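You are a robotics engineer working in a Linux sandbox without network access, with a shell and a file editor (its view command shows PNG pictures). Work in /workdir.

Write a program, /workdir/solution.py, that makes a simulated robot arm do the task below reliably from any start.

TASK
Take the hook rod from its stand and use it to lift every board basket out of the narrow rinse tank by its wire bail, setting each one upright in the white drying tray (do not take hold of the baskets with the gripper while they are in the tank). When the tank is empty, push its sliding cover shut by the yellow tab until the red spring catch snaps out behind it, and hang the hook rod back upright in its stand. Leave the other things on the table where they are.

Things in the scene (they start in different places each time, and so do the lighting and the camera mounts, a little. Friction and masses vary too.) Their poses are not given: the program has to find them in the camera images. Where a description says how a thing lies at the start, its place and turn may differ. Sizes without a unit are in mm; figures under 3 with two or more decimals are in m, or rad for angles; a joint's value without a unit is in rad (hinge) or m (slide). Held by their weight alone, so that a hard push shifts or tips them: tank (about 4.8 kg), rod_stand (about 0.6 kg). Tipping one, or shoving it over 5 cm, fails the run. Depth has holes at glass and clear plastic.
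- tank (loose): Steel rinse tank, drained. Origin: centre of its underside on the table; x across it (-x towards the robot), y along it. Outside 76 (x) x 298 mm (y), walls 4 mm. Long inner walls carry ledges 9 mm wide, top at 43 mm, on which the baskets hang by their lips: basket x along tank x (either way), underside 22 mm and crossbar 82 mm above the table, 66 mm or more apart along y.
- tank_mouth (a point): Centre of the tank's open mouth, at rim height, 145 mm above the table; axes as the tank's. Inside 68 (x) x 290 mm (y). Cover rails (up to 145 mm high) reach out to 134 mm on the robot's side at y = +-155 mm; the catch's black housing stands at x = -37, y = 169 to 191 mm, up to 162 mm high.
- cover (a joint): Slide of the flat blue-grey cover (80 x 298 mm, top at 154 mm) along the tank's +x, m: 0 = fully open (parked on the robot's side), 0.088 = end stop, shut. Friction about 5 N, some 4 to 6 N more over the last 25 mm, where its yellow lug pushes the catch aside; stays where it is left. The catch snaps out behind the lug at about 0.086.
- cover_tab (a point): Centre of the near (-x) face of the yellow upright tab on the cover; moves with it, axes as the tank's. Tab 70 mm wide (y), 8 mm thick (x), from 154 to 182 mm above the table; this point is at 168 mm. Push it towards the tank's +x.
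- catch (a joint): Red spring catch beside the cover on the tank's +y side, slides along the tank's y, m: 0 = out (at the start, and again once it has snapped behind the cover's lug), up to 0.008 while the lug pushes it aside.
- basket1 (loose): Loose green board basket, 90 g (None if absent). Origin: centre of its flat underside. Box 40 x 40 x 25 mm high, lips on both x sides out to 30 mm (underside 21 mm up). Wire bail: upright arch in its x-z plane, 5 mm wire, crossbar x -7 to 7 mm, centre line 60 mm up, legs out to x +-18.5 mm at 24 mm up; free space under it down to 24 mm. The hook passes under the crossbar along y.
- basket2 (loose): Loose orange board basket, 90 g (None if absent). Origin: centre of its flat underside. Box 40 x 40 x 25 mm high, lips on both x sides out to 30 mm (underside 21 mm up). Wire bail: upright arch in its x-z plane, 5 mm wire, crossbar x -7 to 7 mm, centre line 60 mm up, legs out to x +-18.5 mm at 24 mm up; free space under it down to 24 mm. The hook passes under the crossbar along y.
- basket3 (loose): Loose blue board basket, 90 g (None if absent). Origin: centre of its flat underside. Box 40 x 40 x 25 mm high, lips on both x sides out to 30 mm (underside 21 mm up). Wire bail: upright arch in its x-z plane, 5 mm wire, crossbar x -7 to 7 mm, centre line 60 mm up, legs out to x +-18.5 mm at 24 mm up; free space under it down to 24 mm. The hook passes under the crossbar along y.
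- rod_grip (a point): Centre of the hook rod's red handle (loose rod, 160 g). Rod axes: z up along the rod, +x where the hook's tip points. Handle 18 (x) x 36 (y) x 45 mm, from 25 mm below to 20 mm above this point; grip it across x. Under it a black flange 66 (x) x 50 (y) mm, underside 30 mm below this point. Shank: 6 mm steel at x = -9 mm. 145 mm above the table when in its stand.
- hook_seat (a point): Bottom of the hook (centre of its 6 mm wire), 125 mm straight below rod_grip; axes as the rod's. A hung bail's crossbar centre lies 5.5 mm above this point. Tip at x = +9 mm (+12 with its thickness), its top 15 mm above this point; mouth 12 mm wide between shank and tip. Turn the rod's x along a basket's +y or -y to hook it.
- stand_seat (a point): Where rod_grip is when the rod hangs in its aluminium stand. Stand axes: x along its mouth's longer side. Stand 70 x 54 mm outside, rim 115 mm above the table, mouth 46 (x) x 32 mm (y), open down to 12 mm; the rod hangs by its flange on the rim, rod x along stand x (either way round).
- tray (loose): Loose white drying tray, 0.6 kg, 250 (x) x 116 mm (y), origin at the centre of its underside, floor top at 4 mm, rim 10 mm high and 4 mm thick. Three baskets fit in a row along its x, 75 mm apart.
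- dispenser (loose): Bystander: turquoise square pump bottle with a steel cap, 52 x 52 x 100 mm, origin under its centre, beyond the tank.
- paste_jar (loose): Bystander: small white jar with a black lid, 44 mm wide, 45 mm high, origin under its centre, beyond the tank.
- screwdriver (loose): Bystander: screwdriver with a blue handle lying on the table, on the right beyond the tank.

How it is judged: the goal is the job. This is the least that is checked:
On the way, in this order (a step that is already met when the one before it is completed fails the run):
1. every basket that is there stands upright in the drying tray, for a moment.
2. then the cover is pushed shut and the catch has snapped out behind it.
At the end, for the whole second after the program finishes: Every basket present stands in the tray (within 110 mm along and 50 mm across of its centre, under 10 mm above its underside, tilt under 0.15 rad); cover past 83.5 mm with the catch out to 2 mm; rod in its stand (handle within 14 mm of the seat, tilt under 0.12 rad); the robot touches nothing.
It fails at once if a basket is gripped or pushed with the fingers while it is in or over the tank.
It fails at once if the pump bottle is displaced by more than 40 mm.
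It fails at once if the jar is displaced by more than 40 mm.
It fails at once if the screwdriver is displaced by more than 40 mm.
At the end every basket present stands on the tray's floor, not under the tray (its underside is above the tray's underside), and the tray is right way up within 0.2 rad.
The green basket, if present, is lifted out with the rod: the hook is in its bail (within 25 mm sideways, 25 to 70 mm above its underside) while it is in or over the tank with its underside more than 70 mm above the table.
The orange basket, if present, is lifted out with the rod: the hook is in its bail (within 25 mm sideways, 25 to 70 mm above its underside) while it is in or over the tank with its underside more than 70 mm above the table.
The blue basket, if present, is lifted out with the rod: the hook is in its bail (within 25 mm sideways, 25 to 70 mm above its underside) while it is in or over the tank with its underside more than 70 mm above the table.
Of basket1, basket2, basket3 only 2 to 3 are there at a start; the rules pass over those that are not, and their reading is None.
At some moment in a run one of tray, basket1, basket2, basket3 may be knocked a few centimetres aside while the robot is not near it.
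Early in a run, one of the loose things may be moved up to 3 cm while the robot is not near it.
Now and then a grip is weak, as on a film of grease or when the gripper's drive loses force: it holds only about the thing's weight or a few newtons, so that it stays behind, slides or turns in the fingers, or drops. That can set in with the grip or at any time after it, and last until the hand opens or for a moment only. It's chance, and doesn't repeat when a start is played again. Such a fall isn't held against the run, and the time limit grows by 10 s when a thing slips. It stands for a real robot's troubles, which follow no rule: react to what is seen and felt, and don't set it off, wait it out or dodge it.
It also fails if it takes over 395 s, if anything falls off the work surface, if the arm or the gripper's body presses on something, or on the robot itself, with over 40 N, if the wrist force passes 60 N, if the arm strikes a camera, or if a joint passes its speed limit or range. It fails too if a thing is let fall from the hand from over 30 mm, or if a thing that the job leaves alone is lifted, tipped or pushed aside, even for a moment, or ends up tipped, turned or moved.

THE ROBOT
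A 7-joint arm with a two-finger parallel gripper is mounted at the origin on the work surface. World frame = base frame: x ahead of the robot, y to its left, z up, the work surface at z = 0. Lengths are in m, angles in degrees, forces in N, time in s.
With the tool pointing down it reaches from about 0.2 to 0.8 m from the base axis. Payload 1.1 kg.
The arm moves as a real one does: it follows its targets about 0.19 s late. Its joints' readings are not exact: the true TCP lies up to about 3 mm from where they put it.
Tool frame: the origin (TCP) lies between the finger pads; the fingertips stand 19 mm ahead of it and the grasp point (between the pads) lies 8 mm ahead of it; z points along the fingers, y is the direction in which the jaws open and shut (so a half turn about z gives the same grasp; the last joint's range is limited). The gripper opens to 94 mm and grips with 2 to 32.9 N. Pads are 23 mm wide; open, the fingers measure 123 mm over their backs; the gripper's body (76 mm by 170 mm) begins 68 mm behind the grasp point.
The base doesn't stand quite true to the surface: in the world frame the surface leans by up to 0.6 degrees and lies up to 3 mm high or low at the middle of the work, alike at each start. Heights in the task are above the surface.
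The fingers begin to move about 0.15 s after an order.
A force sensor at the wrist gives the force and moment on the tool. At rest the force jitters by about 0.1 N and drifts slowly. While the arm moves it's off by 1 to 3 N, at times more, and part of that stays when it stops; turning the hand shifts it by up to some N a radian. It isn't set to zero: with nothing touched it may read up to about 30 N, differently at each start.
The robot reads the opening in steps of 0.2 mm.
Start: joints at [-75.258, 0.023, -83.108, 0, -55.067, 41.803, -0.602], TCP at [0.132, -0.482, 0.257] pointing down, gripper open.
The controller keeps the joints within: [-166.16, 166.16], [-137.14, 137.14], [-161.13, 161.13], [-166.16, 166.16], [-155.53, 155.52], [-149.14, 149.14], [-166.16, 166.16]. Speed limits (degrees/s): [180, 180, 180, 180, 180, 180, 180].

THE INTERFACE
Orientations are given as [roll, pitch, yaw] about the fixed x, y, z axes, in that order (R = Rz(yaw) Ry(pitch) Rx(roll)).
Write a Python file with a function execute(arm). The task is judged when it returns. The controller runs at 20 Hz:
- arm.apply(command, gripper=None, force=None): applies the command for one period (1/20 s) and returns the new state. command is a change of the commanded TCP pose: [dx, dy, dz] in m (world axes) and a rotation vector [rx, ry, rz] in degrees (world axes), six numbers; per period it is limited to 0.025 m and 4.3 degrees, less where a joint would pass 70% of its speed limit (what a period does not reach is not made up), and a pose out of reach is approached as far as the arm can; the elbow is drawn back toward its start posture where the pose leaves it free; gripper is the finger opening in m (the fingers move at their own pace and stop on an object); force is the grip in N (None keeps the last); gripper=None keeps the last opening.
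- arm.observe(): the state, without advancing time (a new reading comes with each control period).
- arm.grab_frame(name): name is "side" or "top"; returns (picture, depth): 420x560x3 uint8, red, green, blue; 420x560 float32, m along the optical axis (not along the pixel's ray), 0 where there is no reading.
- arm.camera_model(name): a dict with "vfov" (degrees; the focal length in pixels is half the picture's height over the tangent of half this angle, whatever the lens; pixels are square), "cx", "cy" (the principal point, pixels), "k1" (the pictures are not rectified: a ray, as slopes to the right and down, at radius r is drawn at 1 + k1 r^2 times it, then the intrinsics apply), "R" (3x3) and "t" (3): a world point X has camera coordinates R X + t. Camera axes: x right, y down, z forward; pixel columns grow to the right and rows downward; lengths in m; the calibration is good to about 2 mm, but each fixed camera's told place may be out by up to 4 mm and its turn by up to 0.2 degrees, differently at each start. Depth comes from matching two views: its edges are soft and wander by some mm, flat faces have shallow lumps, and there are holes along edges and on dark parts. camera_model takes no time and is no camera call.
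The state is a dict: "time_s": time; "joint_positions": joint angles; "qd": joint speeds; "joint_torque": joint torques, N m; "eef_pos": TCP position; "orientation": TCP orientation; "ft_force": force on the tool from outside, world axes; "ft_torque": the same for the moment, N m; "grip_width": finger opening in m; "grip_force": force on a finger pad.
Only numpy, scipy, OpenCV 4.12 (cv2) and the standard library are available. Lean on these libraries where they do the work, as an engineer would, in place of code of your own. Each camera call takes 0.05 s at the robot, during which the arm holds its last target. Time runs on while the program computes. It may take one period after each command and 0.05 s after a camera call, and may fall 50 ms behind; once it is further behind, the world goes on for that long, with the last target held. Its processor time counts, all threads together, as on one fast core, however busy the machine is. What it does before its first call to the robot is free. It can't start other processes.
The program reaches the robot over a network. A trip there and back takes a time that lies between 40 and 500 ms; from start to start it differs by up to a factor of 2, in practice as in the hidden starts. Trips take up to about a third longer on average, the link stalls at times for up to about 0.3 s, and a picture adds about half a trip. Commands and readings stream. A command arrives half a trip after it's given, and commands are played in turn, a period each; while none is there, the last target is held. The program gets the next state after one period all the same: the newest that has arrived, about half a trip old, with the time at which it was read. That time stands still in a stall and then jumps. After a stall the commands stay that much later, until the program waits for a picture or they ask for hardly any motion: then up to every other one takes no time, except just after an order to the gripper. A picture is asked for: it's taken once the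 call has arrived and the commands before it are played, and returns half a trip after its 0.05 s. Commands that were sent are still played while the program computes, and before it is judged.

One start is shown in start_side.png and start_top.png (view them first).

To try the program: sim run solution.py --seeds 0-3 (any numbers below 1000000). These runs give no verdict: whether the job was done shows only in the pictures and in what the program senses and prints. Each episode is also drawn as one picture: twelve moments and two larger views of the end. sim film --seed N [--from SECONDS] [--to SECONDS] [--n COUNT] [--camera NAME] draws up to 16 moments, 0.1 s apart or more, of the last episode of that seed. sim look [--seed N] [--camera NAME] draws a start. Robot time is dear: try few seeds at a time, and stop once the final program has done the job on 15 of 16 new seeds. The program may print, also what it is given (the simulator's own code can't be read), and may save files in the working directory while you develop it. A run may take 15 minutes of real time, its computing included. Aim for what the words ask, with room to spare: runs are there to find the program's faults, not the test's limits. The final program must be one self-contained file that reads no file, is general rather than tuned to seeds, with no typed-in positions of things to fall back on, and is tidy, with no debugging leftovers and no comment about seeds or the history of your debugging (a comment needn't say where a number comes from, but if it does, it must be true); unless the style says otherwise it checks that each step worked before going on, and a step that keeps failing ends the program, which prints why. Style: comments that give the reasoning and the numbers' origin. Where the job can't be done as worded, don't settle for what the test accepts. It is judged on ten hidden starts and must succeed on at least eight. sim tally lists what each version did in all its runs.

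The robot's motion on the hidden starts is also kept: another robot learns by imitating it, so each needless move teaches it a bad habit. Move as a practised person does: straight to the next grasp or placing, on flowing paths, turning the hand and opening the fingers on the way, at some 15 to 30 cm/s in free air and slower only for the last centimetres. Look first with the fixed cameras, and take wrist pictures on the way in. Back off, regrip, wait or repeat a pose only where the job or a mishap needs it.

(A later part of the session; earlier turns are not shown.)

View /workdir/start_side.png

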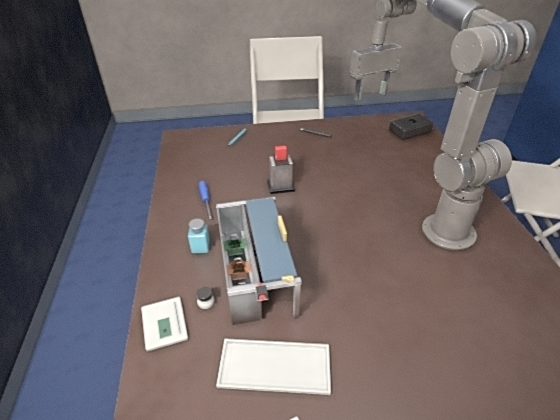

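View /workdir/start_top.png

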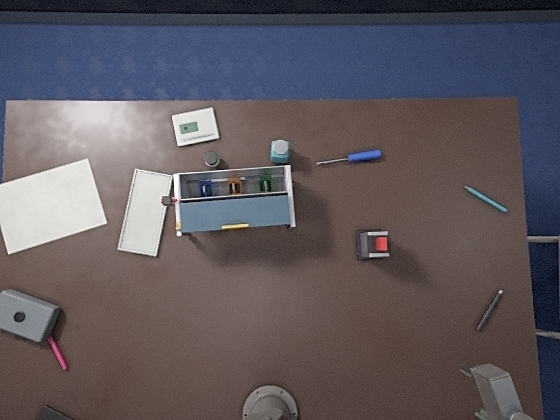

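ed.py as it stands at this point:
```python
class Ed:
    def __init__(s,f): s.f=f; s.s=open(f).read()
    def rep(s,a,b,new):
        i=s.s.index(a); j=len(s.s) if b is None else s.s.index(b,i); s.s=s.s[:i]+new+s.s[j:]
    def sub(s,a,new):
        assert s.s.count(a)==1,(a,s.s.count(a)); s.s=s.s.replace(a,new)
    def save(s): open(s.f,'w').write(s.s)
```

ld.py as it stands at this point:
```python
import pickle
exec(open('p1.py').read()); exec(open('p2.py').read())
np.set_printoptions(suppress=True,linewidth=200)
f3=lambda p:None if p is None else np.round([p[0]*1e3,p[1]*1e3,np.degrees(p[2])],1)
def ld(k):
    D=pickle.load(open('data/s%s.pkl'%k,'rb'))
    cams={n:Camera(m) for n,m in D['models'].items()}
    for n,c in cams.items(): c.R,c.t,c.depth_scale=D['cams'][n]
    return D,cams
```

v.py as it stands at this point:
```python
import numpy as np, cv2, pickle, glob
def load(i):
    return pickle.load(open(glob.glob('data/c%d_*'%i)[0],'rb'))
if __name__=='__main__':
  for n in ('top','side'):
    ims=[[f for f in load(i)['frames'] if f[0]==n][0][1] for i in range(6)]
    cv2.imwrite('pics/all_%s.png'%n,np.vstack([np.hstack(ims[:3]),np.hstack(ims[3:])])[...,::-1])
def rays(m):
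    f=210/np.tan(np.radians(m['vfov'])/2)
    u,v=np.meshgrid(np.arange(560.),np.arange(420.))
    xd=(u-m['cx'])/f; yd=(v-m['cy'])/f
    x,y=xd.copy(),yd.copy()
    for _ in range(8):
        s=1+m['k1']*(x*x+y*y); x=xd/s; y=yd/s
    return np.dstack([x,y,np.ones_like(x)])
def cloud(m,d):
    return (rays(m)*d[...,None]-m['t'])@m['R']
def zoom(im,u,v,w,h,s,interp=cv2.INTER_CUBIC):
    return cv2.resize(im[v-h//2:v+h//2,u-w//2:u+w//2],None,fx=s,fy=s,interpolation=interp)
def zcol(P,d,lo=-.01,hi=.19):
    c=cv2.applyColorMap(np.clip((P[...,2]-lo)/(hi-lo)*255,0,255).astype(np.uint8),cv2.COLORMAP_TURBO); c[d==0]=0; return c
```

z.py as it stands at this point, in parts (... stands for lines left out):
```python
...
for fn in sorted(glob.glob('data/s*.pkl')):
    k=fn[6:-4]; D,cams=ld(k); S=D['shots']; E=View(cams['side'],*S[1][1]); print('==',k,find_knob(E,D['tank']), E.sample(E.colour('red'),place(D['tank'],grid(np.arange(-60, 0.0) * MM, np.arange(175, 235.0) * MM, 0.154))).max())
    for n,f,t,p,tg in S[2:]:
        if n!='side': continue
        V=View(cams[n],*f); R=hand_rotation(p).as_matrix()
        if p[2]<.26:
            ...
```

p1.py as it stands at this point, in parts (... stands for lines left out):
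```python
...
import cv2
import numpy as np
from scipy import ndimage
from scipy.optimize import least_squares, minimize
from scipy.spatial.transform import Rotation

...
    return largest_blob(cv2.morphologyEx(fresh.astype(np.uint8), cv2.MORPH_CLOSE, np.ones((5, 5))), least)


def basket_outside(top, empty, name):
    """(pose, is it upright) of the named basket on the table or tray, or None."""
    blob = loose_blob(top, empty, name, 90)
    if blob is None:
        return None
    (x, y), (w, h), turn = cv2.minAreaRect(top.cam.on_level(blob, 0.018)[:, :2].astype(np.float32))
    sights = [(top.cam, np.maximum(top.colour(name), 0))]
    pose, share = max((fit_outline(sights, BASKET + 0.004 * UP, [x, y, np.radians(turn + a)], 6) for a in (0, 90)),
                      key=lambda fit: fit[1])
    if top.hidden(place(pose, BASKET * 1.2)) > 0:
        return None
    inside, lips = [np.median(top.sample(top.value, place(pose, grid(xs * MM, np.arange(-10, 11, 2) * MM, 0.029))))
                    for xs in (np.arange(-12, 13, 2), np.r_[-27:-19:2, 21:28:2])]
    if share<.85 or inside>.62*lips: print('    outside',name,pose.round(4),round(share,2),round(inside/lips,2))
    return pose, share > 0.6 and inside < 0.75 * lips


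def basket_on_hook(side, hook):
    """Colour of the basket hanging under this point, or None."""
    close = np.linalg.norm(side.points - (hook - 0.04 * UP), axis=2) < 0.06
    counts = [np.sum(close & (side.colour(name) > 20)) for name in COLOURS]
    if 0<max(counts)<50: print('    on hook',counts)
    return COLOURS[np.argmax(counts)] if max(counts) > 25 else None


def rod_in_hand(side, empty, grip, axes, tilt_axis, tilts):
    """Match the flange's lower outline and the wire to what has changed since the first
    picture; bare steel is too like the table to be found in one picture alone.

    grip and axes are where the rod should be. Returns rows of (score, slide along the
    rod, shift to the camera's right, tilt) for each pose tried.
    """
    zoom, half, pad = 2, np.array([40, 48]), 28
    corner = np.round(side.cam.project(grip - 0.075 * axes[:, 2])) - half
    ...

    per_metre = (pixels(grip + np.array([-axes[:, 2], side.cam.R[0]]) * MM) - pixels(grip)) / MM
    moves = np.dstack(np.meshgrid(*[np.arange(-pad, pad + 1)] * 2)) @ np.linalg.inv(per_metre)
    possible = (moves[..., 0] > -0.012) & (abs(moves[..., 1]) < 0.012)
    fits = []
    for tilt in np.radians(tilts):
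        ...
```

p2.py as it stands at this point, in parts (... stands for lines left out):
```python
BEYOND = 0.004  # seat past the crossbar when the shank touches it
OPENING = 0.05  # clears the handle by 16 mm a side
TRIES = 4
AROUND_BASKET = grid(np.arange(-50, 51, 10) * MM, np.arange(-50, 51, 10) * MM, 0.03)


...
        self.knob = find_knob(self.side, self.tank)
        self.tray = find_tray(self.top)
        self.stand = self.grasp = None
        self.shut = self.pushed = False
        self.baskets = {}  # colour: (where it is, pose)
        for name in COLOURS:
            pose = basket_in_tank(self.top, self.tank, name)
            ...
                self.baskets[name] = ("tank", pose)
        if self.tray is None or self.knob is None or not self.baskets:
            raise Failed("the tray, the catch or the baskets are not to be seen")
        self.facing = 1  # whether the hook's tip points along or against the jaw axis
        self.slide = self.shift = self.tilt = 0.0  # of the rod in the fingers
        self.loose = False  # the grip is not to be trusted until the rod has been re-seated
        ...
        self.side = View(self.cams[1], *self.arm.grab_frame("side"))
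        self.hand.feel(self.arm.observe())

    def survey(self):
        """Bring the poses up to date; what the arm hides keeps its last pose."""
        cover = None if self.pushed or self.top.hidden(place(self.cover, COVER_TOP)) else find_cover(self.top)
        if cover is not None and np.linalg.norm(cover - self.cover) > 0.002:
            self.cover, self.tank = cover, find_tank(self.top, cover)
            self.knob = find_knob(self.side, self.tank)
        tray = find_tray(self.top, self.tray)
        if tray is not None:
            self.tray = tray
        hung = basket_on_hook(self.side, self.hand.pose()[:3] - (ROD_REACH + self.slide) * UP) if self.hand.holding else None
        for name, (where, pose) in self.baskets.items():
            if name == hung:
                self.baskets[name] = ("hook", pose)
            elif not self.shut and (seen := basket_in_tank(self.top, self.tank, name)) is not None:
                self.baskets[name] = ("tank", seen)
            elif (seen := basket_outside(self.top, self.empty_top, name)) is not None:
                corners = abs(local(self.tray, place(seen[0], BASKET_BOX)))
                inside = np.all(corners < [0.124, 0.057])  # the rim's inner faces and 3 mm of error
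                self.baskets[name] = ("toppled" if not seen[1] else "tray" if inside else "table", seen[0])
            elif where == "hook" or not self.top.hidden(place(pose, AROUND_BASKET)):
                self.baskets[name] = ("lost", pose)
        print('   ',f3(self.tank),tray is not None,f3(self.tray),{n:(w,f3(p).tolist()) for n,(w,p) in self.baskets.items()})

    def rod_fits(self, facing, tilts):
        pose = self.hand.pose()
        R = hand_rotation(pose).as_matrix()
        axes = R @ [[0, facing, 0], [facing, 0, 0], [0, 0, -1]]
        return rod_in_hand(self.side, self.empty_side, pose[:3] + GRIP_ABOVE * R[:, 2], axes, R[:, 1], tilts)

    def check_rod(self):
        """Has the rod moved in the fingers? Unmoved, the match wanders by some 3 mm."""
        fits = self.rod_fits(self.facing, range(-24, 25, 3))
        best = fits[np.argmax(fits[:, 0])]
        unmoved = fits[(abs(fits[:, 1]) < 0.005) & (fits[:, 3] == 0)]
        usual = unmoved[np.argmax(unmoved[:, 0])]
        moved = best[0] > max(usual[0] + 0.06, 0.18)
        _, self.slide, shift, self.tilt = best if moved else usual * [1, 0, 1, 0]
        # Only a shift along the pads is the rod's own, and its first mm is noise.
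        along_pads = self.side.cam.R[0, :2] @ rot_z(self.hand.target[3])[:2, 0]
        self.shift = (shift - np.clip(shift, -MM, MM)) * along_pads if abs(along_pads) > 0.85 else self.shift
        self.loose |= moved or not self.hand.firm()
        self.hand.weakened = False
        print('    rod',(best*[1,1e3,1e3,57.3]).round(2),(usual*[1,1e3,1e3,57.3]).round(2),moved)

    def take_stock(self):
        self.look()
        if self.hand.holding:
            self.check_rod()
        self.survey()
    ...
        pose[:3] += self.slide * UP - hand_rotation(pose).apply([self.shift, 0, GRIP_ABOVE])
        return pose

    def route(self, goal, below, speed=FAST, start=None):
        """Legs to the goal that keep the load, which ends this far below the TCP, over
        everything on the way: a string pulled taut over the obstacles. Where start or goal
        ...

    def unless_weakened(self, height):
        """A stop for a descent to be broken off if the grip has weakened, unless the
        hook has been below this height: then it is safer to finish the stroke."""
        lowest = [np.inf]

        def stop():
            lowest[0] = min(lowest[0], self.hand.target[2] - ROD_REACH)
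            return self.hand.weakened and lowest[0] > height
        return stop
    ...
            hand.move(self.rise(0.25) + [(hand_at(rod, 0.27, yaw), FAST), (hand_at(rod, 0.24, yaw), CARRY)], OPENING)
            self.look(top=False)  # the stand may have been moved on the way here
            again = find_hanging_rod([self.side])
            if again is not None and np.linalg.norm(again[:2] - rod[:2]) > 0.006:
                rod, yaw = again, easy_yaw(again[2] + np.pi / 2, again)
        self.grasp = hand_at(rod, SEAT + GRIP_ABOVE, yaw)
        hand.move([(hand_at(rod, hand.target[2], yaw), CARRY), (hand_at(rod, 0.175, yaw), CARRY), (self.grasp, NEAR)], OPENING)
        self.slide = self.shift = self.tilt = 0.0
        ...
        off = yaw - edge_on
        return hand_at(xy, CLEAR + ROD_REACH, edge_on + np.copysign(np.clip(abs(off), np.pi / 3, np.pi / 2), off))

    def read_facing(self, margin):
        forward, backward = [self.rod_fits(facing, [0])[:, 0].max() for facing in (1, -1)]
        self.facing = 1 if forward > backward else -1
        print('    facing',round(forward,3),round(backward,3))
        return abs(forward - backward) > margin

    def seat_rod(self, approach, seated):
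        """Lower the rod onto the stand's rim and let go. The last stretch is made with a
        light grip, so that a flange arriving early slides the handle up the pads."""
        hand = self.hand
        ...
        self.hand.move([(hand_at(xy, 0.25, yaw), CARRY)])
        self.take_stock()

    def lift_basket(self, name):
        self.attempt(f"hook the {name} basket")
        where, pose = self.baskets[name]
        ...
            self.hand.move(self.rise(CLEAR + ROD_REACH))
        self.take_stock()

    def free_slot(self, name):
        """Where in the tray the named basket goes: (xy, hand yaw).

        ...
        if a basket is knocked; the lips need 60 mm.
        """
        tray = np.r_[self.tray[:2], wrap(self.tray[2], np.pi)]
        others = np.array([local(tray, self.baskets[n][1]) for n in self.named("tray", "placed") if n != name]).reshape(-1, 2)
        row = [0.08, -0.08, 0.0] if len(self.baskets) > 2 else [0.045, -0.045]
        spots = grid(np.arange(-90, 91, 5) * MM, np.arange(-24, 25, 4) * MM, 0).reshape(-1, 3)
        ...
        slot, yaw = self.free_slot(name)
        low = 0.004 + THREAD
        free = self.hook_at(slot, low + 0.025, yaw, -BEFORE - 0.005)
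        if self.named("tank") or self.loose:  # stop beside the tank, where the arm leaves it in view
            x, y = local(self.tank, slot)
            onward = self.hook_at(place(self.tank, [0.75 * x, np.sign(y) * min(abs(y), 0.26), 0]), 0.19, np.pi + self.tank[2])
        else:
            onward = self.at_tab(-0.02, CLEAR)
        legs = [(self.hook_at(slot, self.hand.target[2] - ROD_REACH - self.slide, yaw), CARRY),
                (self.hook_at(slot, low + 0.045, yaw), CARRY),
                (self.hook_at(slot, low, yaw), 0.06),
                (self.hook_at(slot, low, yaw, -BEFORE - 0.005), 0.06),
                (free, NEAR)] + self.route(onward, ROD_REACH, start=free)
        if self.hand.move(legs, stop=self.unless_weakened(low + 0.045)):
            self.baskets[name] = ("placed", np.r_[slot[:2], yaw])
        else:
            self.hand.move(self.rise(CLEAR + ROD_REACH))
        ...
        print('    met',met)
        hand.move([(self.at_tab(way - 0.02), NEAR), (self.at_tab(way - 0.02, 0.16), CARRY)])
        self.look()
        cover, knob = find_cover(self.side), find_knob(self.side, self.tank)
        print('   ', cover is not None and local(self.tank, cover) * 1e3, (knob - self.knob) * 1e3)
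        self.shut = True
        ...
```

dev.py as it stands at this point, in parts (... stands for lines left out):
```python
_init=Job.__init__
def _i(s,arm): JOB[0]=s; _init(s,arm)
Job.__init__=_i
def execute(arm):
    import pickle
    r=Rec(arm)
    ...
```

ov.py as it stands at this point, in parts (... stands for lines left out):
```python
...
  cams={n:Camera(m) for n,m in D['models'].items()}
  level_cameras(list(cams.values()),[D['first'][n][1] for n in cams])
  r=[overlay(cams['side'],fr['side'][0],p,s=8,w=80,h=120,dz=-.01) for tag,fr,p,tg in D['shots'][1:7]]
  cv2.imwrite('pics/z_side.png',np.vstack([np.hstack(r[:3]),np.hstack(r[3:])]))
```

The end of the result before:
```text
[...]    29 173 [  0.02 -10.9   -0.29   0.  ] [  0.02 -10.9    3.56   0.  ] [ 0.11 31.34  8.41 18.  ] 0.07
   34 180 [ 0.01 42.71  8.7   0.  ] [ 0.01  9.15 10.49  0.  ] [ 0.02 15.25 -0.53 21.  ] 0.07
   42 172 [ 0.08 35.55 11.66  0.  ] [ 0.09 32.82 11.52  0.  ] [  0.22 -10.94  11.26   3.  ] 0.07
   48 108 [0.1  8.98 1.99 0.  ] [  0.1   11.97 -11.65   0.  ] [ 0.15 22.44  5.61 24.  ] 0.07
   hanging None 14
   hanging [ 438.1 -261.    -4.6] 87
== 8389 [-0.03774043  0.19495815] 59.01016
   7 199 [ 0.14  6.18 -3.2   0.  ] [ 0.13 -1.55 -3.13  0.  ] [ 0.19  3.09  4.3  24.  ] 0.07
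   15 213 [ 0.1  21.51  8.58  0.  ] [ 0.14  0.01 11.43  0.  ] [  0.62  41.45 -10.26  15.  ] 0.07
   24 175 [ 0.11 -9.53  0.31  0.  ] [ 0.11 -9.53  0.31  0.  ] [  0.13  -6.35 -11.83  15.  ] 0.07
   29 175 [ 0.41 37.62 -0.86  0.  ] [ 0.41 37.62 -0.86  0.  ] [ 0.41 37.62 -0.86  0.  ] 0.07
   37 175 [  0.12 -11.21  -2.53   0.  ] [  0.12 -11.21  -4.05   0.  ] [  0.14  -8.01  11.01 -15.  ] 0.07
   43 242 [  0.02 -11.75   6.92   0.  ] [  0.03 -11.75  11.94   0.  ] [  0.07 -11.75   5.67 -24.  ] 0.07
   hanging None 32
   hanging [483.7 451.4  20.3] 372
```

```bash
cd /workdir; sed -i "s/if n!='side': continue/p=tg\n        if n!='side': continue/" z.py; OMP_NUM_THREADS=1 python3 z.py; cp z.py replay_rod.py
```

```text
== 15001 [-0.03692077  0.19496079] 66.640625
   hanging [559.7 318.8  87.6] 292
   11 228 [ 0.2  -2.88 -1.28  0.  ] [ 0.16 -7.2  11.21  0.  ] [ 0.21  1.44 -4.16  3.  ] 0.07
   19 172 [  0.37 -11.55   2.64   0.  ] [  0.37 -11.55   2.64   0.  ] [  0.37 -11.55   2.64   0.  ] 0.07
   33 172 [ 0.39 -1.65  3.08  0.  ] [ 0.41 -1.65  3.08  0.  ] [ 0.41 -1.65  6.31 -3.  ] 0.07
   39 263 [ 0.45 -4.55 -5.47  0.  ] [ 0.3  -4.55 -5.47  0.  ] [ 0.45 -4.55 -5.47  0.  ] 0.07
   hanging None 55
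   hanging [563.8 320.   -2.5] 189
== 18496 [-0.03744063  0.19694523] 65.59981
   hanging [ 428.1 -240.1   77.3] 158
   10 113 [ 0.29 -0.   -1.47  0.  ] [0.19 0.   0.   0.  ] [ 0.29 -0.   -1.47  0.  ] 0.07
   52 86 [ 0.28  0.   -1.27  0.  ] [ 0.16 13.68  7.91  0.  ] [ 0.34 13.68  0.27 -9.  ] 0.07
== 19276 [-0.03853644  0.19595855] 69.01407
   hanging [468.3 283.6  75.2] 294
   11 224 [ 0.31 -2.89 -3.67  0.  ] [ 0.23 -1.45 -2.4   0.  ] [ 0.31 -2.89 -3.67  0.  ] 0.07
== 20798 [-0.03479092  0.19451867] 11.71584
== 22265 [-0.03658514  0.19735262] 63.371387
   hanging [594.  269.3  74.1] 245
   12 107 [ 0.39  1.42 -2.1   0.  ] [ 0.23  2.84 -2.    0.  ] [ 0.39  1.42 -2.1   0.  ] 0.07
   26 180 [ 0.43 -6.45  1.02  0.  ] [ 0.35 -0.    3.01  0.  ] [ 0.43 -6.45  1.02  0.  ] 0.06
   41 271 [ 0.36 -4.51 -4.17  0.  ] [ 0.25 -4.51 -4.17  0.  ] [ 0.36 -7.51 -5.65 -3.  ] 0.07
   hanging None 52
   hanging [598.1 267.8 -12.1] 161
== 33049 [-0.03579525  0.19905332] 52.265842
   hanging [ 538.9 -407.4   45.4] 106
   9 234 [ 0.49 -3.29 -0.04  0.  ] [ 0.31 -3.29 -0.04  0.  ] [ 0.49 -3.29 -0.04  0.  ] 0.06
   49 88 [ 0.38 -1.53 -2.78  0.  ] [ 0.28 -1.53 -0.07  0.  ] [ 0.38 -1.53 -2.78  0.  ] 0.07
   65 88 [ 0.4   0.   -2.71  0.  ] [0.3 0.  0.  0. ] [ 0.4   0.   -2.71  0.  ] 0.07
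   72 88 [ 0.14 -3.22 -1.37  0.  ] [ 0.06 20.94 10.99  0.  ] [  0.16   9.66 -11.19 -24.  ] 0.07
   hanging None 69
== 34281 [-0.03574048  0.1936895 ] 69.526566
   hanging [576.5 407.3 101.5] 304
   11 225 [ 0.3   0.   -1.13  0.  ] [ 0.28  0.   -1.13  0.  ] [ 0.3   0.   -1.13  0.  ] 0.08
   19 181 [0.3 0.  0.  0. ] [0.29 0.   0.   0.  ] [ 0.33  0.    1.57 -3.  ] 0.07
== 6448 [-0.03729735  0.19798259] 45.491585
   hanging [493.5 339.3  91.3] 244
   11 233 [ 0.43 -4.35 -0.08  0.  ] [ 0.3  -4.35 -0.08  0.  ] [ 0.43 -4.35 -0.08  0.  ] 0.09
   12 237 [0.29 1.51 2.54 0.  ] [0.24 1.51 2.54 0.  ] [0.29 1.51 2.54 0.  ] 0.07
   20 179 [  0.4  -10.15   0.11   0.  ] [  0.4  -10.15   0.11   0.  ] [  0.4  -10.15   0.11   0.  ] 0.07
   35 173 [ 0.55 -5.11  1.39  0.  ] [ 0.55 -5.11  1.39  0.  ] [ 0.55 -5.11  1.39  0.  ] 0.07
   42 179 [ 0.35 -3.38 -0.1   0.  ] [ 0.34 -3.38  1.52  0.  ] [ 0.37 -3.38 -4.97  3.  ] 0.07
   48 263 [ 0.32 -4.62 -0.2   0.  ] [ 0.23 -4.62 -0.2   0.  ] [ 0.32 -4.62 -0.2   0.  ] 0.07
   55 263 [ 0.08 27.74 -1.56  0.  ] [ 0.05 21.22 -2.91  0.  ] [ 0.12 29.37 -2.96 18.  ] 0.07
   hanging [493.2 338.1   0.7] 197
== 8269 [-0.03752117  0.18476836] 53.283493
   hanging [ 435.8 -266.    85.3] 129
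   9 114 [ 0.45  1.66 -3.03  0.  ] [ 0.34  3.31 -2.97  0.  ] [ 0.45  1.66 -3.03  0.  ] 0.07
   42 169 [ 0.23  1.41 -0.81  0.  ] [ 0.23  1.41 -0.81  0.  ] [ 0.25  1.41 -0.81  3.  ] 0.07
   48 95 [ 0.22  1.55 -3.92  0.  ] [ 0.19  3.09 -5.15  0.  ] [ 0.22  0.   -5.4   3.  ] 0.07
   55 95 [ 0.13  1.62 -2.68  0.  ] [ 0.1   1.62 -5.41  0.  ] [ 0.13  1.62 -2.68  0.  ] 0.07
   hanging [ 438.1 -261.    -4.6] 87
== 8389 [-0.03774043  0.19495815] 59.01016
   hanging [479.7 453.2 121.8] 376
   15 221 [ 0.3  -1.39 -2.    0.  ] [ 0.24 -0.   -1.87  0.  ] [ 0.3  -1.39 -2.    0.  ] 0.07
   43 265 [ 0.41 -2.85 -3.69  0.  ] [ 0.32 -2.85 -4.83  0.  ] [ 0.41 -2.85 -3.69  0.  ] 0.07
   51 265 [ 0.19 -3.05 -4.79  0.  ] [ 0.13 -3.05 -4.79  0.  ] [ 0.2  -3.05 -3.62  3.  ] 0.07
   hanging [483.7 451.4  20.3] 372
```

```bash
cd /workdir; python3 - <<'E'
from ed import Ed
e=Ed('p1.py')
e.sub("from scipy.optimize import least_squares, minimize","from scipy.optimize import least_squares, linprog, minimize")
e.sub("possible = (moves[..., 0] > -0.012) & (abs(moves[..., 1]) < 0.012)","possible = (moves[..., 0] > -0.008) & (abs(moves[..., 1]) < 0.012)  # pushed up 8 mm, the flange meets the fingers")
e.rep('def basket_outside','def basket_on_hook','''def basket_outside(top, empty, name):
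    """(pose, is it upright) of the named basket on the table or tray, or None."""
    blob = loose_blob(top, empty, name, 90)
    if blob is None:
        return None
    (x, y), _, turn = cv2.minAreaRect(top.cam.on_level(blob, 0.018)[:, :2].astype(np.float32))
    colour = np.maximum(top.colour(name), 0)
    pose, share = max((fit_outline([(top.cam, colour)], BASKET + 0.004 * UP, [x, y, np.radians(turn + a)], 6)
                       for a in (0, 90)), key=lambda fit: fit[1])
    if top.hidden(place(pose, BASKET * 1.2)):
        return None
    # An upright basket shows its inside, which is darker than its lips or, in glare, greyer.
    inside, lips = [place(pose, grid(xs * MM, np.arange(-10, 11, 2) * MM, 0.029))
                    for xs in (np.arange(-12, 13, 2), np.r_[-27:-19:2, 21:28:2])]
    hollow = min(np.median(top.sample(im, inside)) / (np.median(top.sample(im, lips)) + 1) for im in (top.value, colour))
    if share<.85 or hollow>.5: print('    outside',name,pose.round(4),round(share,2),round(hollow,2))
    return pose, share > 0.5 and hollow < 0.7


def resting(basket, tray):
    """(rotation, underside's centre) of a basket outside the tank. It may be astride the
    tray's rim: its underside is the plane, lowest at the middle, that clears all beneath it."""
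    span = np.arange(-20, 21, 2) * MM
    under = grid(span, span, 1.0).reshape(-1, 3)
    beyond = np.max(abs(local(tray, place(basket, under))) - [0.125, 0.058], 1)
    ground = np.select([beyond > 0, beyond > -0.004], [0, 0.010], 0.004)
    a, b, height = linprog([0, 0, 1], -under, -ground, bounds=[(-0.4, 0.4), (-0.4, 0.4), (0, None)]).x
    lean = rot_z(basket[2]) @ Rotation.from_rotvec([np.arctan(b), -np.arctan(a), 0]).as_matrix()
    return lean, np.r_[basket[:2] - 0.015 * lean[:2, 2], height]  # the outline fit found its middle


''')
e.save()
e=Ed('p2.py')
e.rep('    def survey(','    def rod_fits','''    def survey(self):
        """Bring the poses up to date; what the arm hides keeps its last pose."""
        if not self.pushed and not self.top.hidden(place(self.cover, AROUND_COVER)):
            cover = find_cover(self.top)
            if cover is not None and np.linalg.norm(cover - self.cover) > 0.003:
                self.cover, self.tank = cover, find_tank(self.top, cover)
                self.knob = find_knob(self.side, self.tank)
        tray = find_tray(self.top, self.tray)
        if tray is not None:
            self.tray = tray
        seat = self.hand.pose()[:3] + self.hand_to_seat(self.hand.target)
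        hung = basket_on_hook(self.side, seat) if self.hand.holding else None
        for name, (where, pose) in self.baskets.items():
            if name == hung:
                where = "hook"
            elif not self.shut and (seen := basket_in_tank(self.top, self.tank, name)) is not None:
                where, pose = "tank", seen
            elif (seen := basket_outside(self.top, self.empty_top, name)) is not None:
                pose, upright = seen
                corners = abs(local(self.tray, place(pose, BASKET_BOX)))
                inside = np.all(corners < [0.124, 0.057])  # the rim's inner faces and 3 mm of error
                where = "toppled" if not upright else "tray" if inside else "table"
            elif where != "tank" or not self.top.hidden(place(pose, AROUND_BASKET)):
                where = "unseen"
            self.baskets[name] = (where, pose)
        print('   ',f3(self.tank),tray is not None,f3(self.tray),{n:(w,f3(p).tolist()) for n,(w,p) in self.baskets.items()})

    def stand_back(self):
        """Draw the arm in towards its base, where it hides nothing, and look."""
        hand = self.hand
        xy = 0.28 * hand.target[:2] / np.linalg.norm(hand.target[:2])
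        goal = hand_at(xy, 0.33, easy_yaw(hand.target[3], xy), -self.tilt if hand.holding else 0)
        hand.move(self.route(goal, ROD_REACH + HANGING if hand.holding else 0.03))
        self.take_stock()
        self.clear_view = True

    def beside_tray(self, pose):
        """The nearest pose along y from which the arm does not hide the tray. The wrist,
        0.3 m above the TCP, is seen to reach 0.14 m to the right of it and 0.08 m to the left."""
        eye = self.top.cam.eye
        edges = place(self.tray, TRAY_TOP)[:, 1] - eye[1]
        scale = 1 - (pose[2] + 0.3) / eye[2]
        left, right = eye[1] + (edges.max() + 0.02) * scale + 0.14, eye[1] + (edges.min() - 0.02) * scale - 0.08
        y = max(pose[1], left) if self.tray[1] < self.tank[1] else min(pose[1], right)
        return np.r_[pose[0], y, pose[2:]]

''')
e.rep('    def rod_fits','    def route(','''    def rod_axes(self, pose, twist):
        """The rod's axes with the hand at this pose, before any tilt in the fingers."""
        return hand_rotation(pose).as_matrix() @ np.diag([1, -1, -1]) @ rot_z(twist - np.pi / 2)

    def hand_to_seat(self, pose):
        hand = hand_rotation(pose)
        return hand.apply([self.shift, 0, GRIP_ABOVE]) + (0.125 + self.slide) * hand.apply(
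            [np.sin(self.tilt), 0, np.cos(self.tilt)])

    def rod_fits(self, twist, tilts):
        pose = self.hand.pose()
        R = hand_rotation(pose).as_matrix()
        upright = self.rod_axes(pose + [0, 0, 0, 0, self.tilt], twist)
        return rod_in_hand(self.side, self.empty_side, pose[:3] + GRIP_ABOVE * R[:, 2], upright, R[:, 1], tilts)

    def check_rod(self):
        """Has the rod slid or turned in the fingers? Unmoved, the match wanders by 5 mm."""
        # Shift along the pads and tilt show only when the camera looks along the jaws.
        along_pads = self.side.cam.R[0, :2] @ rot_z(self.hand.target[3])[:2, 0]
        edge_on = abs(along_pads) > 0.8
        fits = self.rod_fits(self.twist, range(-24, 25, 3) if edge_on else [0])
        best, usual = [f[np.argmax(f[:, 0])] for f in (fits, fits[(fits[:, 1] < 0.006) & (fits[:, 3] == 0)])]
        moved = best[0] > max(usual[0] + 0.06, 0.2)
        _, slide, shift, tilt = best if moved else usual
        if moved:
            self.slide, self.tilt = slide, self.tilt + tilt
        if edge_on:
            self.shift = (shift - np.clip(shift, -MM, MM)) * along_pads  # the first mm is noise
        self.loose |= moved or not self.hand.firm()
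        self.hand.weakened = False
        print('    rod',(best*[1,1e3,1e3,57.3]).round(2),(usual*[1,1e3,1e3,57.3]).round(2),moved)

    def take_stock(self):
        self.look()
        self.clear_view = False
        if self.hand.holding:
            self.check_rod()
        self.survey()

    # ---- moving the rod

    def hook_at(self, xy, z, yaw, ahead=0.0):
        """Hand pose that holds the rod upright with its seat at xy, z, then moved ahead
        the way its tip points."""
        pose = hand_at(xy[:2] + ahead * jaw_axis(yaw + self.twist), z, yaw, -self.tilt)
        pose[:3] -= self.hand_to_seat(pose)
        return pose

''')
e.sub("self.facing = 1  # whether the hook's tip points along or against the jaw axis","self.twist = 0.0  # from the jaw axis to the hook's tip")
e.sub("self.shut = self.pushed = False","self.shut = self.pushed = False\n        self.clear_view = True  # the last pictures were taken with the arm out of the way")
e.sub("AROUND_BASKET = ","AROUND_COVER = grid(np.arange(-70, 151, 20) * MM, np.arange(-190, 191, 20) * MM, 0.15)\nAROUND_BASKET = ")
e.rep('    def read_facing','    def seat_rod','''    def read_facing(self, margin):
        """Decide which way the tip points; False if it was a close call."""
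        along, against = [self.rod_fits(twist, [0])[:, 0].max() for twist in (0, np.pi)]
        self.twist = 0 if along > against else np.pi
        print('    facing',round(along,3),round(against,3))
        return abs(along - against) > margin

''')
e.rep('''            if again is not None and np.linalg''','        self.grasp = hand_at','''            if again is not None and np.linalg.norm(again[:2] - rod[:2]) > 0.008:
                return self.stand_back()
''')
e.rep('    def lift_basket','    def free_slot','''    def threading(self, name):
        """Hand poses that bring the hook down before the named basket's bail and under it."""
        where, pose = self.baskets[name]
        yaw = easy_yaw(pose[2], pose)
        tip = np.r_[jaw_axis(yaw + self.twist), 0]
        if where != "tank":  # here there is room to allow for a less certain pose
            lean, underside = resting(pose, self.tray)
            middle = underside + THREAD * lean[:, 2]
            ahead = lean[:, 1] * np.sign(lean[:, 1] @ tip)
            crossbar = 0.025 * lean[:, 2] @ tip
            points = [middle + (crossbar + s) * ahead for s in (-BEFORE - 0.012, 0, BEYOND + 0.006)]
            return [self.hook_at(p, p[2], yaw) for p in points]
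        low = 0.022 + THREAD
        poses = [self.hook_at(pose, low, yaw, s) for s in (-BEFORE, -0.005, BEYOND)]
        room = 0.145 + (pose[:2] - self.tank[:2]) @ tip[:2]  # from the end wall behind the hook
        if room < BEFORE + 0.017:
            # Too tight: go down turned, with the tip on the bail's middle line, and straighten
            # as it passes under. Tip and shank are 18 mm apart and 6 mm thick.
            turn = np.arccos(np.clip((room - 0.020) / 0.018, 0.2, 1))
            gap = np.clip(room - 0.011, 0.009, 0.013)
            for i, (s, a) in enumerate(((-gap, turn), (0.004, turn))):
                poses[i] = self.hook_at(pose[:2] + s * tip[:2], low, yaw + a, -0.009)
        return poses

    def lift_basket(self, name):
        self.attempt(f"hook the {name} basket", 5)
        before, between, under = self.threading(name)
        above, hooked = before + [0, 0, 0.045, 0, 0], under + [0, 0, 0.035, 0, 0]
        slot, yaw = self.free_slot(name)
        legs = self.route(above, ROD_REACH) + [(before, NEAR), (between, FINE), (under, FINE), (hooked, FINE)]
        legs += self.route(self.hook_at(slot, 0.21, yaw), ROD_REACH + HANGING, CARRY, hooked)
        if not self.hand.move(legs, stop=self.unless_weakened(above[2])):
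            self.hand.move(self.rise(CLEAR + ROD_REACH))
        self.take_stock()
        if self.baskets[name][0] == "tank" and self.tries[f"hook the {name} basket"] % 2 == 0:
            self.loose = True  # two misses: the rod is not where it is thought to be

''')
e.sub("lowest[0] = min(lowest[0], self.hand.target[2] - ROD_REACH)","lowest[0] = min(lowest[0], self.hand.target[2])")
e.sub("hook has been below this height","TCP has been below this height")
e.sub("self.unless_weakened(low + 0.045)","self.unless_weakened(legs[1][0][2])")
e.sub('self.named("tray", "placed")','self.named("tray", "table", "unseen")')
e.sub('self.baskets[name] = ("placed", np','self.baskets[name] = ("unseen", np')
e.sub("onward = self.at_tab(-0.02, CLEAR)","onward = self.beside_tray(self.at_tab(-0.02, CLEAR))")
e.sub('if self.named("tank") or self.loose:','if self.named("tank", "table") or self.loose or self.shut:')
e.rep("        cover, knob = find_cover(self.side)","def execute",'''        self.check_cover()

    def check_cover(self):
        """Shut means the cover is home and the catch out again: in the last 8 mm before
        that, the lug would still hold the catch and its knob some 6 mm aside."""
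        cover = find_cover(self.side, self.tank)
        if cover is None:
            cover = find_cover(self.side)
        knob = find_knob(self.side, self.tank)
        if cover is None or knob is None:
            raise Failed("the cover or its catch is not to be seen")
        slid, aside = knob - self.knob
        self.tank[:2] = place(self.tank, [slid, 0, 0])[:2]
        self.cover = np.r_[place(self.tank, [local(self.tank, cover)[0], 0, 0])[:2], self.tank[2]]
        self.shut = local(self.tank, cover)[0] > -0.005 and aside < 0.003
        print('    cover', local(self.tank, cover) * 1e3, slid * 1e3, aside * 1e3)

    def locate_stand(self):
        for view in (self.top, self.side):
            stand = find_stand(view, self.grasp)
            if stand is not None:
                return stand
        return None

    def next_step(self):
        """Do what is needed next; False once nothing is."""
        hand = self.hand
        waiting = self.named("tank") or self.named("table")
        unseen = not self.named("tank", "hook") and self.named("unseen")
        if not hand.holding:
            rod = find_hanging_rod([self.top, self.side])
            if rod is None:
                rod = find_hanging_rod([self.side])
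            done = self.shut and len(self.named("tray")) == len(self.baskets)
            if rod is not None and done:
                print('    rod in stand',local(self.stand,rod)*1e3)
                return False
            if not self.clear_view and (rod is None or unseen or self.top.hidden(place(rod, HANDLE + SEAT * UP))):
                self.stand_back()
            elif rod is None:
                raise Failed("the rod is lost")
            elif unseen or self.named("toppled"):
                raise Failed("a basket is lost")
            else:
                self.fetch_rod(rod)
        elif self.named("hook"):
            self.set_down(self.named("hook")[0])
        elif self.loose:
            self.attempt("re-seat the rod")
            self.hang_rod(self.grasp, self.grasp[3])
        elif unseen and not self.clear_view:
            self.stand_back()
        elif waiting:
            self.lift_basket(min(waiting, key=lambda n: np.linalg.norm(self.baskets[n][1][:2] - hand.target[:2])))
        elif unseen or self.named("toppled"):
            raise Failed("a basket is lost")
        elif not self.shut:
            self.shut_cover()
        elif (stand := self.locate_stand()) is not None:
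            self.attempt("hang the rod")
            self.stand = stand
            self.hang_rod(stand, easy_yaw(stand[2] + np.pi / 2, stand) if abs(wrap(hand.target[3] - stand[2], np.pi)) < 0.8 else hand.target[3] + wrap(stand[2] + np.pi / 2 - hand.target[3], np.pi))
        elif not self.clear_view:
            self.stand_back()
        else:
            raise Failed("the stand is not to be seen")
        return True


''')
e.save()
E
sed -i 's/JOB\[0\].hand.pose() if hasattr(JOB\[0\],.hand.) else None,/st,/' dev.py
cat > z.py <<'E'
from ld import *
from v import zoom
D,cams=ld(20798)
V=[View(cams[n],*f) for n,f,*_ in D['shots']]
flat = place(D['tank'],grid(np.arange(0, -70,-.2) * MM, np.arange(150, 235.0,.2) * MM, 0.154))
cv2.imwrite('pics/z_side.png',np.hstack([v.sample(v.picture,flat)[...,::-1] for v in V]+[np.dstack([np.clip(V[1].sample(V[1].colour('red'),flat)*8+128,0,255).astype(np.uint8)]*3)]))
print(find_knob(V[1],D['tank']))
E
python3 z.py
cat p1.py p2.py dev.py > exp.py; sim run exp.py --seeds 8,10-14 | cut -c1-230
```

View /workdir/pics/z_side.png

```text
[-0.03479092  0.19451867]
seed 8: stopped at 23.57 s: the force at the wrist passed 60 N (23.57 s, 0.54 s of it while the program computed)
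  peaks (forces smoothed over 0.04 s; joint_speed as a share of its limit): {'wrist_N': 60.76, 'joint_speed': 0.43}
  printed:
      1.0 s: take the rod
    !! firm 5.53
        facing 0.156 0.241
        rod [ 0.24 -1.59 -0.12  0.  ] [ 0.24 -1.59 -0.12  0.  ] False
        [594.3  70.5   4.9] True [489.9 375.1  -5.6] {'green': ('tank', [594.1, 67.7, 4.9]), 'blue': ('tank', [588.2, 157.8, 4.9])}
      9.0 s: hook the green basket
        rod [ 0.3  -2.74 -0.27  0.  ] [ 0.3  -2.74 -0.27  0.  ] False
        [594.3  70.5   4.9] True [489.8 374.6  -5.7] {'green': ('hook', [594.1, 67.7, 4.9]), 'blue': ('tank', [585.5, 220.3, 4.9])}
     16.5 s: set the green basket down
        rod [ 0.28 -2.85 -0.23  0.  ] [ 0.28 -2.85 -0.23  0.  ] False
        [594.3  70.5   4.9] True [490.  374.6  -5.9] {'green': ('unseen', [534.6, 370.1, 174.3]), 'blue': ('tank', [585.5, 220.3, 4.9])}
     21.1 s: hook the blue basket
seed 10: ran (52.73 s, 0.9 s of it while the program computed)
  peaks (forces smoothed over 0.04 s; joint_speed as a share of its limit): {'wrist_N': 9.39, 'joint_speed': 0.49}
  printed:
      1.2 s: take the rod
    !! firm 8.02
        facing 0.269 0.333
        rod [ 0.33  2.88 -0.92  0.  ] [ 0.33  2.88 -0.92  0.  ] False
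        [ 639.5 -104.1   -6.1] True [ 565.2 -387.2   -3.6] {'green': ('tank', [632.5, -200.2, -6.1]), 'blue': ('tank', [649.5, -18.1, -6.1])}
     11.8 s: hook the blue basket
        rod [ 0.36 -0.   -1.62  0.  ] [ 0.36 -0.   -1.62  0.  ] False
        [ 639.5 -104.1   -6.1] True [ 565.2 -386.4   -3.4] {'green': ('tank', [628.6, -200.8, -6.1]), 'blue': ('hook', [649.5, -18.1, -6.1])}
     19.5 s: set the blue basket down
        rod [ 0.37  1.71 -1.6   0.  ] [ 0.37  1.71 -1.6   0.  ] False
        [ 639.5 -104.1   -6.1] True [ 565.1 -385.9   -3.6] {'green': ('tank', [629.6, -200.8, -6.1]), 'blue': ('unseen', [610.1, -389.1, 176.6])}
     24.2 s: hook the green basket
        rod [ 0.52  1.7  -1.53  0.  ] [ 0.52  1.7  -1.53  0.  ] False
        [ 639.5 -104.1   -6.1] True [ 565.1 -386.1   -3.7] {'green': ('hook', [629.6, -200.8, -6.1]), 'blue': ('tray', [612.4, -388.0, 176.4])}
     31.0 s: set the green basket down
        rod [ 0.22  0.   -1.29  0.  ] [ 0.22  0.   -1.29  0.  ] False
        outside green [ 0.5199 -0.3813  2.9811] 0.89 0.62
        [ 639.5 -104.1   -6.1] True [ 565.2 -387.2   -3.7] {'green': ('tray', [519.9, -381.3, 170.8]), 'blue': ('tray', [612.5, -387.6, 176.1])}
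     36.8 s: shut the cover
        met -0.0031671777203485605
        cover [ 0.60711889 -0.05674451] -0.19730090095179675 0.059340671997587524
     44.1 s: hang the rod
        outside green [ 0.5202 -0.3804  2.9966] 0.91 0.64
        [ 639.3 -104.1   -6.1] True [ 565.3 -387.2   -3.7] {'green': ('tray', [520.2, -380.4, 171.7]), 'blue': ('tray', [612.5, -388.0, 176.7])}
        rod in stand [0.95300998 3.69567421]
    Done: baskets in the tray, cover latched, rod in its stand.
    saved 34500
seed 11: ran (63.8 s, 1.22 s of it while the program computed)
  peaks (forces smoothed over 0.04 s; joint_speed as a share of its limit): {'wrist_N': 9.92, 'joint_speed': 0.47}
  printed:
      1.0 s: take the rod
    !! firm 5.36
        facing 0.21 0.274
        rod [ 0.27 -3.15 -3.08  0.  ] [ 0.27 -3.15 -3.08  0.  ] False
        [559.9  42.4  -8. ] True [404.2 423.9   0.4] {'green': ('tank', [572.0, 125.8, -8.0]), 'orange': ('tank', [548.0, -37.7, -8.0]), 'blue': ('tank', [560.0, 43.9, -8.0])}
      9.1 s: hook the orange basket
        rod [ 0.23 -2.82  1.36  0.  ] [ 0.23 -2.82  1.36  0.  ] False
        [559.9  42.4  -8. ] True [404.2 423.2  -0.4] {'green': ('tank', [572.0, 126.1, -8.0]), 'orange': ('hook', [548.0, -37.7, -8.0]), 'blue': ('tank', [560.1, 43.7, -8.0])}
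     17.3 s: set the orange basket down
        rod [ 0.26 -1.44  5.71  0.  ] [ 0.26 -1.44  5.71  0.  ] False
        [559.9  42.4  -8. ] False [404.2 423.2  -0.4] {'green': ('tank', [572.0, 126.4, -8.0]), 'orange': ('unseen', [484.2, 422.7, 179.6]), 'blue': ('tank', [559.9, 43.8, -8.0])}
     22.1 s: hook the green basket
        rod [ 0.24 -2.79  0.99  0.  ] [ 0.24 -2.79  0.99  0.  ] False
        outside orange [0.5069 0.432  0.0525] 0.81 0.16
        [559.9  42.4  -8. ] True [405.1 423.9   0.7] {'green': ('hook', [572.0, 126.4, -8.0]), 'orange': ('tray', [506.9, 432.0, 3.0]), 'blue': ('tank', [560.0, 43.8, -8.0])}
     29.4 s: set the green basket down
        rod [ 0.41 -2.88  0.44  0.  ] [ 0.41 -2.88  0.44  0.  ] False
        [559.9  42.4  -8. ] True [405.2 423.2   0.7] {'green': ('unseen', [325.1, 422.9, 180.7]), 'orange': ('tray', [507.0, 431.4, 176.2]), 'blue': ('tank', [560.0, 43.8, -8.0])}
     34.1 s: hook the blue basket
        rod [ 0.29 -1.41 -3.73  3.  ] [ 0.28 -4.2   0.9   0.  ] False
        outside green [0.3229 0.4259 0.2391] 0.77 0.52
        [559.9  42.4  -8. ] True [405.3 423.8   0.3] {'green': ('tray', [322.9, 425.9, 13.7]), 'orange': ('tray', [506.9, 431.4, 175.5]), 'blue': ('hook', [560.0, 43.8, -8.0])}
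     42.2 s: set the blue basket down
        rod [ 0.43 -1.47 -3.77  0.  ] [ 0.43 -1.47 -3.77  0.  ] False
        outside green [0.323  0.4245 0.039 ] 0.86 0.53
        [559.9  42.4  -8. ] True [405.2 424.1   0.4] {'green': ('tray', [323.0, 424.5, 2.2]), 'orange': ('tray', [506.9, 431.5, 176.6]), 'blue': ('tray', [406.4, 427.7, 5.5])}
     47.8 s: shut the cover
        met -0.00289435672269389
        cover [ 0.97758515 -0.24418027] 0.2600724276383831 -0.15222458059846455
     55.1 s: hang the rod
        outside green [0.3229 0.425  0.0629] 0.88 0.53
        [560.2  42.4  -8. ] True [405.3 423.9   0.4] {'green': ('tray', [322.9, 425.0, 3.6]), 'orange': ('tray', [506.3, 431.3, 175.6]), 'blue': ('tray', [406.4, 427.9, 2.9])}
        rod in stand [ 4.34589658 -3.75292802]
    Done: baskets in the tray, cover latched, rod in its stand.
    saved 5180
seed 12: ran (2.68 s, 0.21 s of it while the program computed)
  peaks (forces smoothed over 0.04 s; joint_speed as a share of its limit): {'wrist_N': 0.02, 'joint_speed': 0.0}
  printed:
    Stopped: the tray, the catch or the baskets are not to be seen.
    saved 5683
seed 13: ran (64.65 s, 1.17 s of it while the program computed)
  peaks (forces smoothed over 0.04 s; joint_speed as a share of its limit): {'wrist_N': 9.54, 'joint_speed': 0.41}
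  printed:
      0.8 s: take the rod
    !! firm 7.53
    !! WEAK 7.99 14.0 [ 0.504  0.404  0.148  3.097 -0.003]
    weak at grip 7.9917 13.95286649465561
      8.0 s: take the rod
    !! firm 8.47
    !! firm 10.53
        facing 0.163 0.216
        rod [ 0.22  1.42 -1.87  0.  ] [ 0.22  1.42 -1.87  0.  ] False
        [548.6  27.9  -4.3] True [ 374.6 -304.1    7.1] {'green': ('tank', [550.8, 38.6, -4.3]), 'orange': ('tank', [555.6, 105.7, -4.3]), 'blue': ('tank', [543.2, -54.4, -4.3])}
     13.5 s: hook the orange basket
        rod [ 0.44 -1.63 -4.66  3.  ] [ 0.43 -1.63 -1.6   0.  ] False
        [548.6  27.9  -4.3] True [ 374.8 -302.9    7.1] {'green': ('tank', [550.9, 38.1, -4.3]), 'orange': ('hook', [555.6, 105.7, -4.3]), 'blue': ('tank', [542.9, -54.5, -4.3])}
     20.7 s: set the orange basket down
        rod [ 0.34  0.   -4.45  3.  ] [ 0.33  0.   -1.48  0.  ] False
        [548.7  28.2  -4.1] False [ 374.8 -302.9    7.1] {'green': ('tank', [550.9, 38.0, -4.1]), 'orange': ('unseen', [454.1, -293.0, 187.1]), 'blue': ('tank', [542.9, -54.6, -4.1])}
     25.1 s: hook the blue basket
        rod [ 0.32 -1.65 -6.47  3.  ] [ 0.31 -1.65 -3.34  0.  ] False
        [548.7  28.2  -4.1] True [ 374.9 -303.7    7.2] {'green': ('tank', [550.9, 38.3, -4.1]), 'orange': ('tray', [454.2, -294.3, 186.8]), 'blue': ('hook', [542.9, -54.6, -4.1])}
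     32.3 s: set the blue basket down
        rod [ 0.3  -1.64 -1.66  0.  ] [ 0.3  -1.64 -1.66  0.  ] False
        [548.7  28.2  -4.1] True [ 374.9 -304.2    7.4] {'green': ('tank', [550.9, 38.1, -4.1]), 'orange': ('tray', [454.2, -294.3, 186.0]), 'blue': ('unseen', [295.6, -313.8, 187.2])}
     36.6 s: hook the green basket
        rod [ 0.49 -1.64 -1.69  0.  ] [ 0.49 -1.64 -1.69  0.  ] False
        [548.7  28.2  -4.1] True [ 382.8 -254.1    6.4] {'green': ('hook', [550.9, 38.1, -4.1]), 'orange': ('tray', [461.2, -254.1, 187.1]), 'blue': ('tray', [301.3, -275.0, 185.5])}
     44.4 s: set the green basket down
        rod [ 0.12 -4.44 -4.29  0.  ] [ 0.12 -4.44 -4.29  0.  ] False
        outside green [ 0.3845 -0.2546  0.0581] 0.85 0.56
        [548.7  28.2  -4.1] True [ 382.9 -254.8    6.9] {'green': ('tray', [384.5, -254.6, 3.3]), 'orange': ('tray', [461.1, -254.2, 6.9]), 'blue': ('tray', [301.2, -273.1, 8.9])}
     49.9 s: shut the cover
        met -0.004126609216208293
        cover [ 1.04386151 -2.06611234] -0.06874708962986698 0.061708339392979594
     56.7 s: hang the rod
        [548.6  28.2  -4.1] True [ 383.  -254.6    6.8] {'green': ('tray', [384.5, -255.9, 183.8]), 'orange': ('tray', [461.3, -254.7, 5.9]), 'blue': ('tray', [301.3, -275.0, 6.5])}
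        rod in stand [ 2.01242622 -0.54224064]
    Done: baskets in the tray, cover latched, rod in its stand.
    saved 10343
seed 14: ran (94.18 s, 1.59 s of it while the program computed)
  peaks (forces smoothed over 0.04 s; joint_speed as a share of its limit): {'wrist_N': 11.7, 'joint_speed': 0.45}
  printed:
      1.1 s: take the rod
    !! firm 5.97
        facing 0.305 0.423
        rod [ 0.42 -4.77 -2.99  0.  ] [ 0.42 -4.77 -2.99  0.  ] False
        [650.   37.3   6.3] True [571.7 327.6  -9.9] {'green': ('tank', [639.7, 121.4, 6.3]), 'orange': ('tank', [647.5, 41.2, 6.3]), 'blue': ('tank', [658.1, -38.2, 6.3])}
     10.0 s: hook the blue basket
        rod [0.33 0.   0.   3.  ] [ 0.33 -0.    2.88  0.  ] False
        [650.   37.3   6.3] True [571.5 327.2 -10.2] {'green': ('tank', [638.1, 120.2, 6.3]), 'orange': ('tank', [647.4, 41.2, 6.3]), 'blue': ('hook', [658.1, -38.2, 6.3])}
     17.7 s: set the blue basket down
        rod [ 0.31 -1.48  3.02  3.  ] [0.27 0.   0.   0.  ] False
        [650.   37.3   6.3] True [571.1 327.4  -9.8] {'green': ('tank', [639.7, 120.5, 6.3]), 'orange': ('tank', [647.7, 41.0, 6.3]), 'blue': ('tray', [651.8, 317.2, 166.6])}
     22.5 s: hook the green basket
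        rod [ 0.27 -1.43  1.73  0.  ] [ 0.27 -1.43  1.73  0.  ] False
        [650.   37.3   6.3] True [571.6 327.2  -9.4] {'green': ('hook', [639.7, 120.5, 6.3]), 'orange': ('tank', [647.5, 41.4, 6.3]), 'blue': ('tray', [651.7, 317.1, 166.7])}
     29.5 s: set the green basket down
        rod [0.4  0.   2.02 0.  ] [0.4  0.   2.02 0.  ] False
        [650.   37.3   6.3] True [571.8 326.6  -9.8] {'green': ('unseen', [492.6, 340.2, 170.6]), 'orange': ('tank', [647.6, 41.5, 6.3]), 'blue': ('tray', [651.8, 317.1, 167.5])}
     34.3 s: hook the orange basket
        rod [ 0.25  1.43 -1.85  3.  ] [0.24 2.85 2.   0.  ] False
        outside green [0.4901 0.3475 3.0175] 0.83 0.5
        [650.   37.3   6.3] True [571.9 327.  -10. ] {'green': ('tray', [490.1, 347.5, 172.9]), 'orange': ('hook', [647.6, 41.5, 6.3]), 'blue': ('tray', [651.7, 317.1, 167.5])}
     41.9 s: set the orange basket down
        rod [ 0.36  3.01 -3.49  0.  ] [ 0.36  3.01 -3.49  0.  ] False
        outside green [ 0.4902  0.348  -0.0543] 0.62 0.51
        [650.   37.3   6.3] True [571.9 327.7 -10. ] {'green': ('tray', [490.2, 348.0, -3.1]), 'orange': ('hook', [571.9, 327.0, 170.0]), 'blue': ('tray', [624.6, 349.5, 172.8])}
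     47.9 s: set the orange basket down
        rod [ 0.42  3.01 -3.49  0.  ] [ 0.42  3.01 -3.49  0.  ] False
        outside green [ 0.4903  0.3476 -0.0208] 0.79 0.54
        [650.   37.3   6.3] True [571.9 327.2 -10.2] {'green': ('tray', [490.3, 347.6, -1.2]), 'orange': ('tray', [650.0, 307.8, 6.2]), 'blue': ('table', [624.9, 355.0, 2.6])}
     55.3 s: hook the blue basket
        rod [ 0.25 -7.13  1.65  0.  ] [ 0.25 -7.13  1.65  0.  ] False
        outside green [ 0.4902  0.3473 -0.0156] 0.95 0.52
        [650.   37.3   6.3] True [571.9 327.  -10.1] {'green': ('tray', [490.2, 347.3, -0.9]), 'orange': ('tray', [649.6, 308.9, 3.5]), 'blue': ('hook', [624.9, 355.0, 2.6])}
     62.0 s: set the blue basket down
        rod [ 0.4   3.01 -3.49  0.  ] [ 0.4   3.01 -3.49  0.  ] False
        outside green [0.4902 0.3475 3.0427] 0.71 0.51
        [650.   37.3   6.3] True [572.  327.6 -10. ] {'green': ('tray', [490.2, 347.5, 174.3]), 'orange': ('tray', [649.9, 309.0, 3.5]), 'blue': ('tray', [572.3, 332.8, -1.7])}
     67.9 s: shut the cover
        met -0.005798460961625382
        cover [0.06177397 0.24454621] 0.6111886624419055 3.020992083460711
     75.1 s: shut the cover
        met None
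        cover [1.39793984 0.26604436] 0.29890421123418554 3.156150547787784
     80.0 s: shut the cover
        met None
        cover [2.028538   0.20686907] 0.36096783695867274 2.526664536993184
     85.0 s: hang the rod
        outside green [0.4902 0.3476 3.0476] 0.67 0.52
        [651.3  37.4   6.3] True [572.  327.6 -10. ] {'green': ('tray', [490.2, 347.6, 174.6]), 'orange': ('tray', [649.9, 308.9, 3.7]), 'blue': ('tray', [572.3, 332.9, -1.6])}
        rod in stand [4.07146716 0.06348763]
    Done: baskets in the tray, cover latched, rod in its stand.
    saved 5178
seed 8 drawn, picture: /workdir/pics/film_27_8.png
seed 10 drawn, picture: /workdir/pics/film_27_10.png
seed 11 drawn, picture: /workdir/pics/film_27_11.png
seed 13 drawn, picture: /workdir/pics/film_27_13.png
seed 14 drawn, picture: /workdir/pics/film_27_14.png
6 run
```

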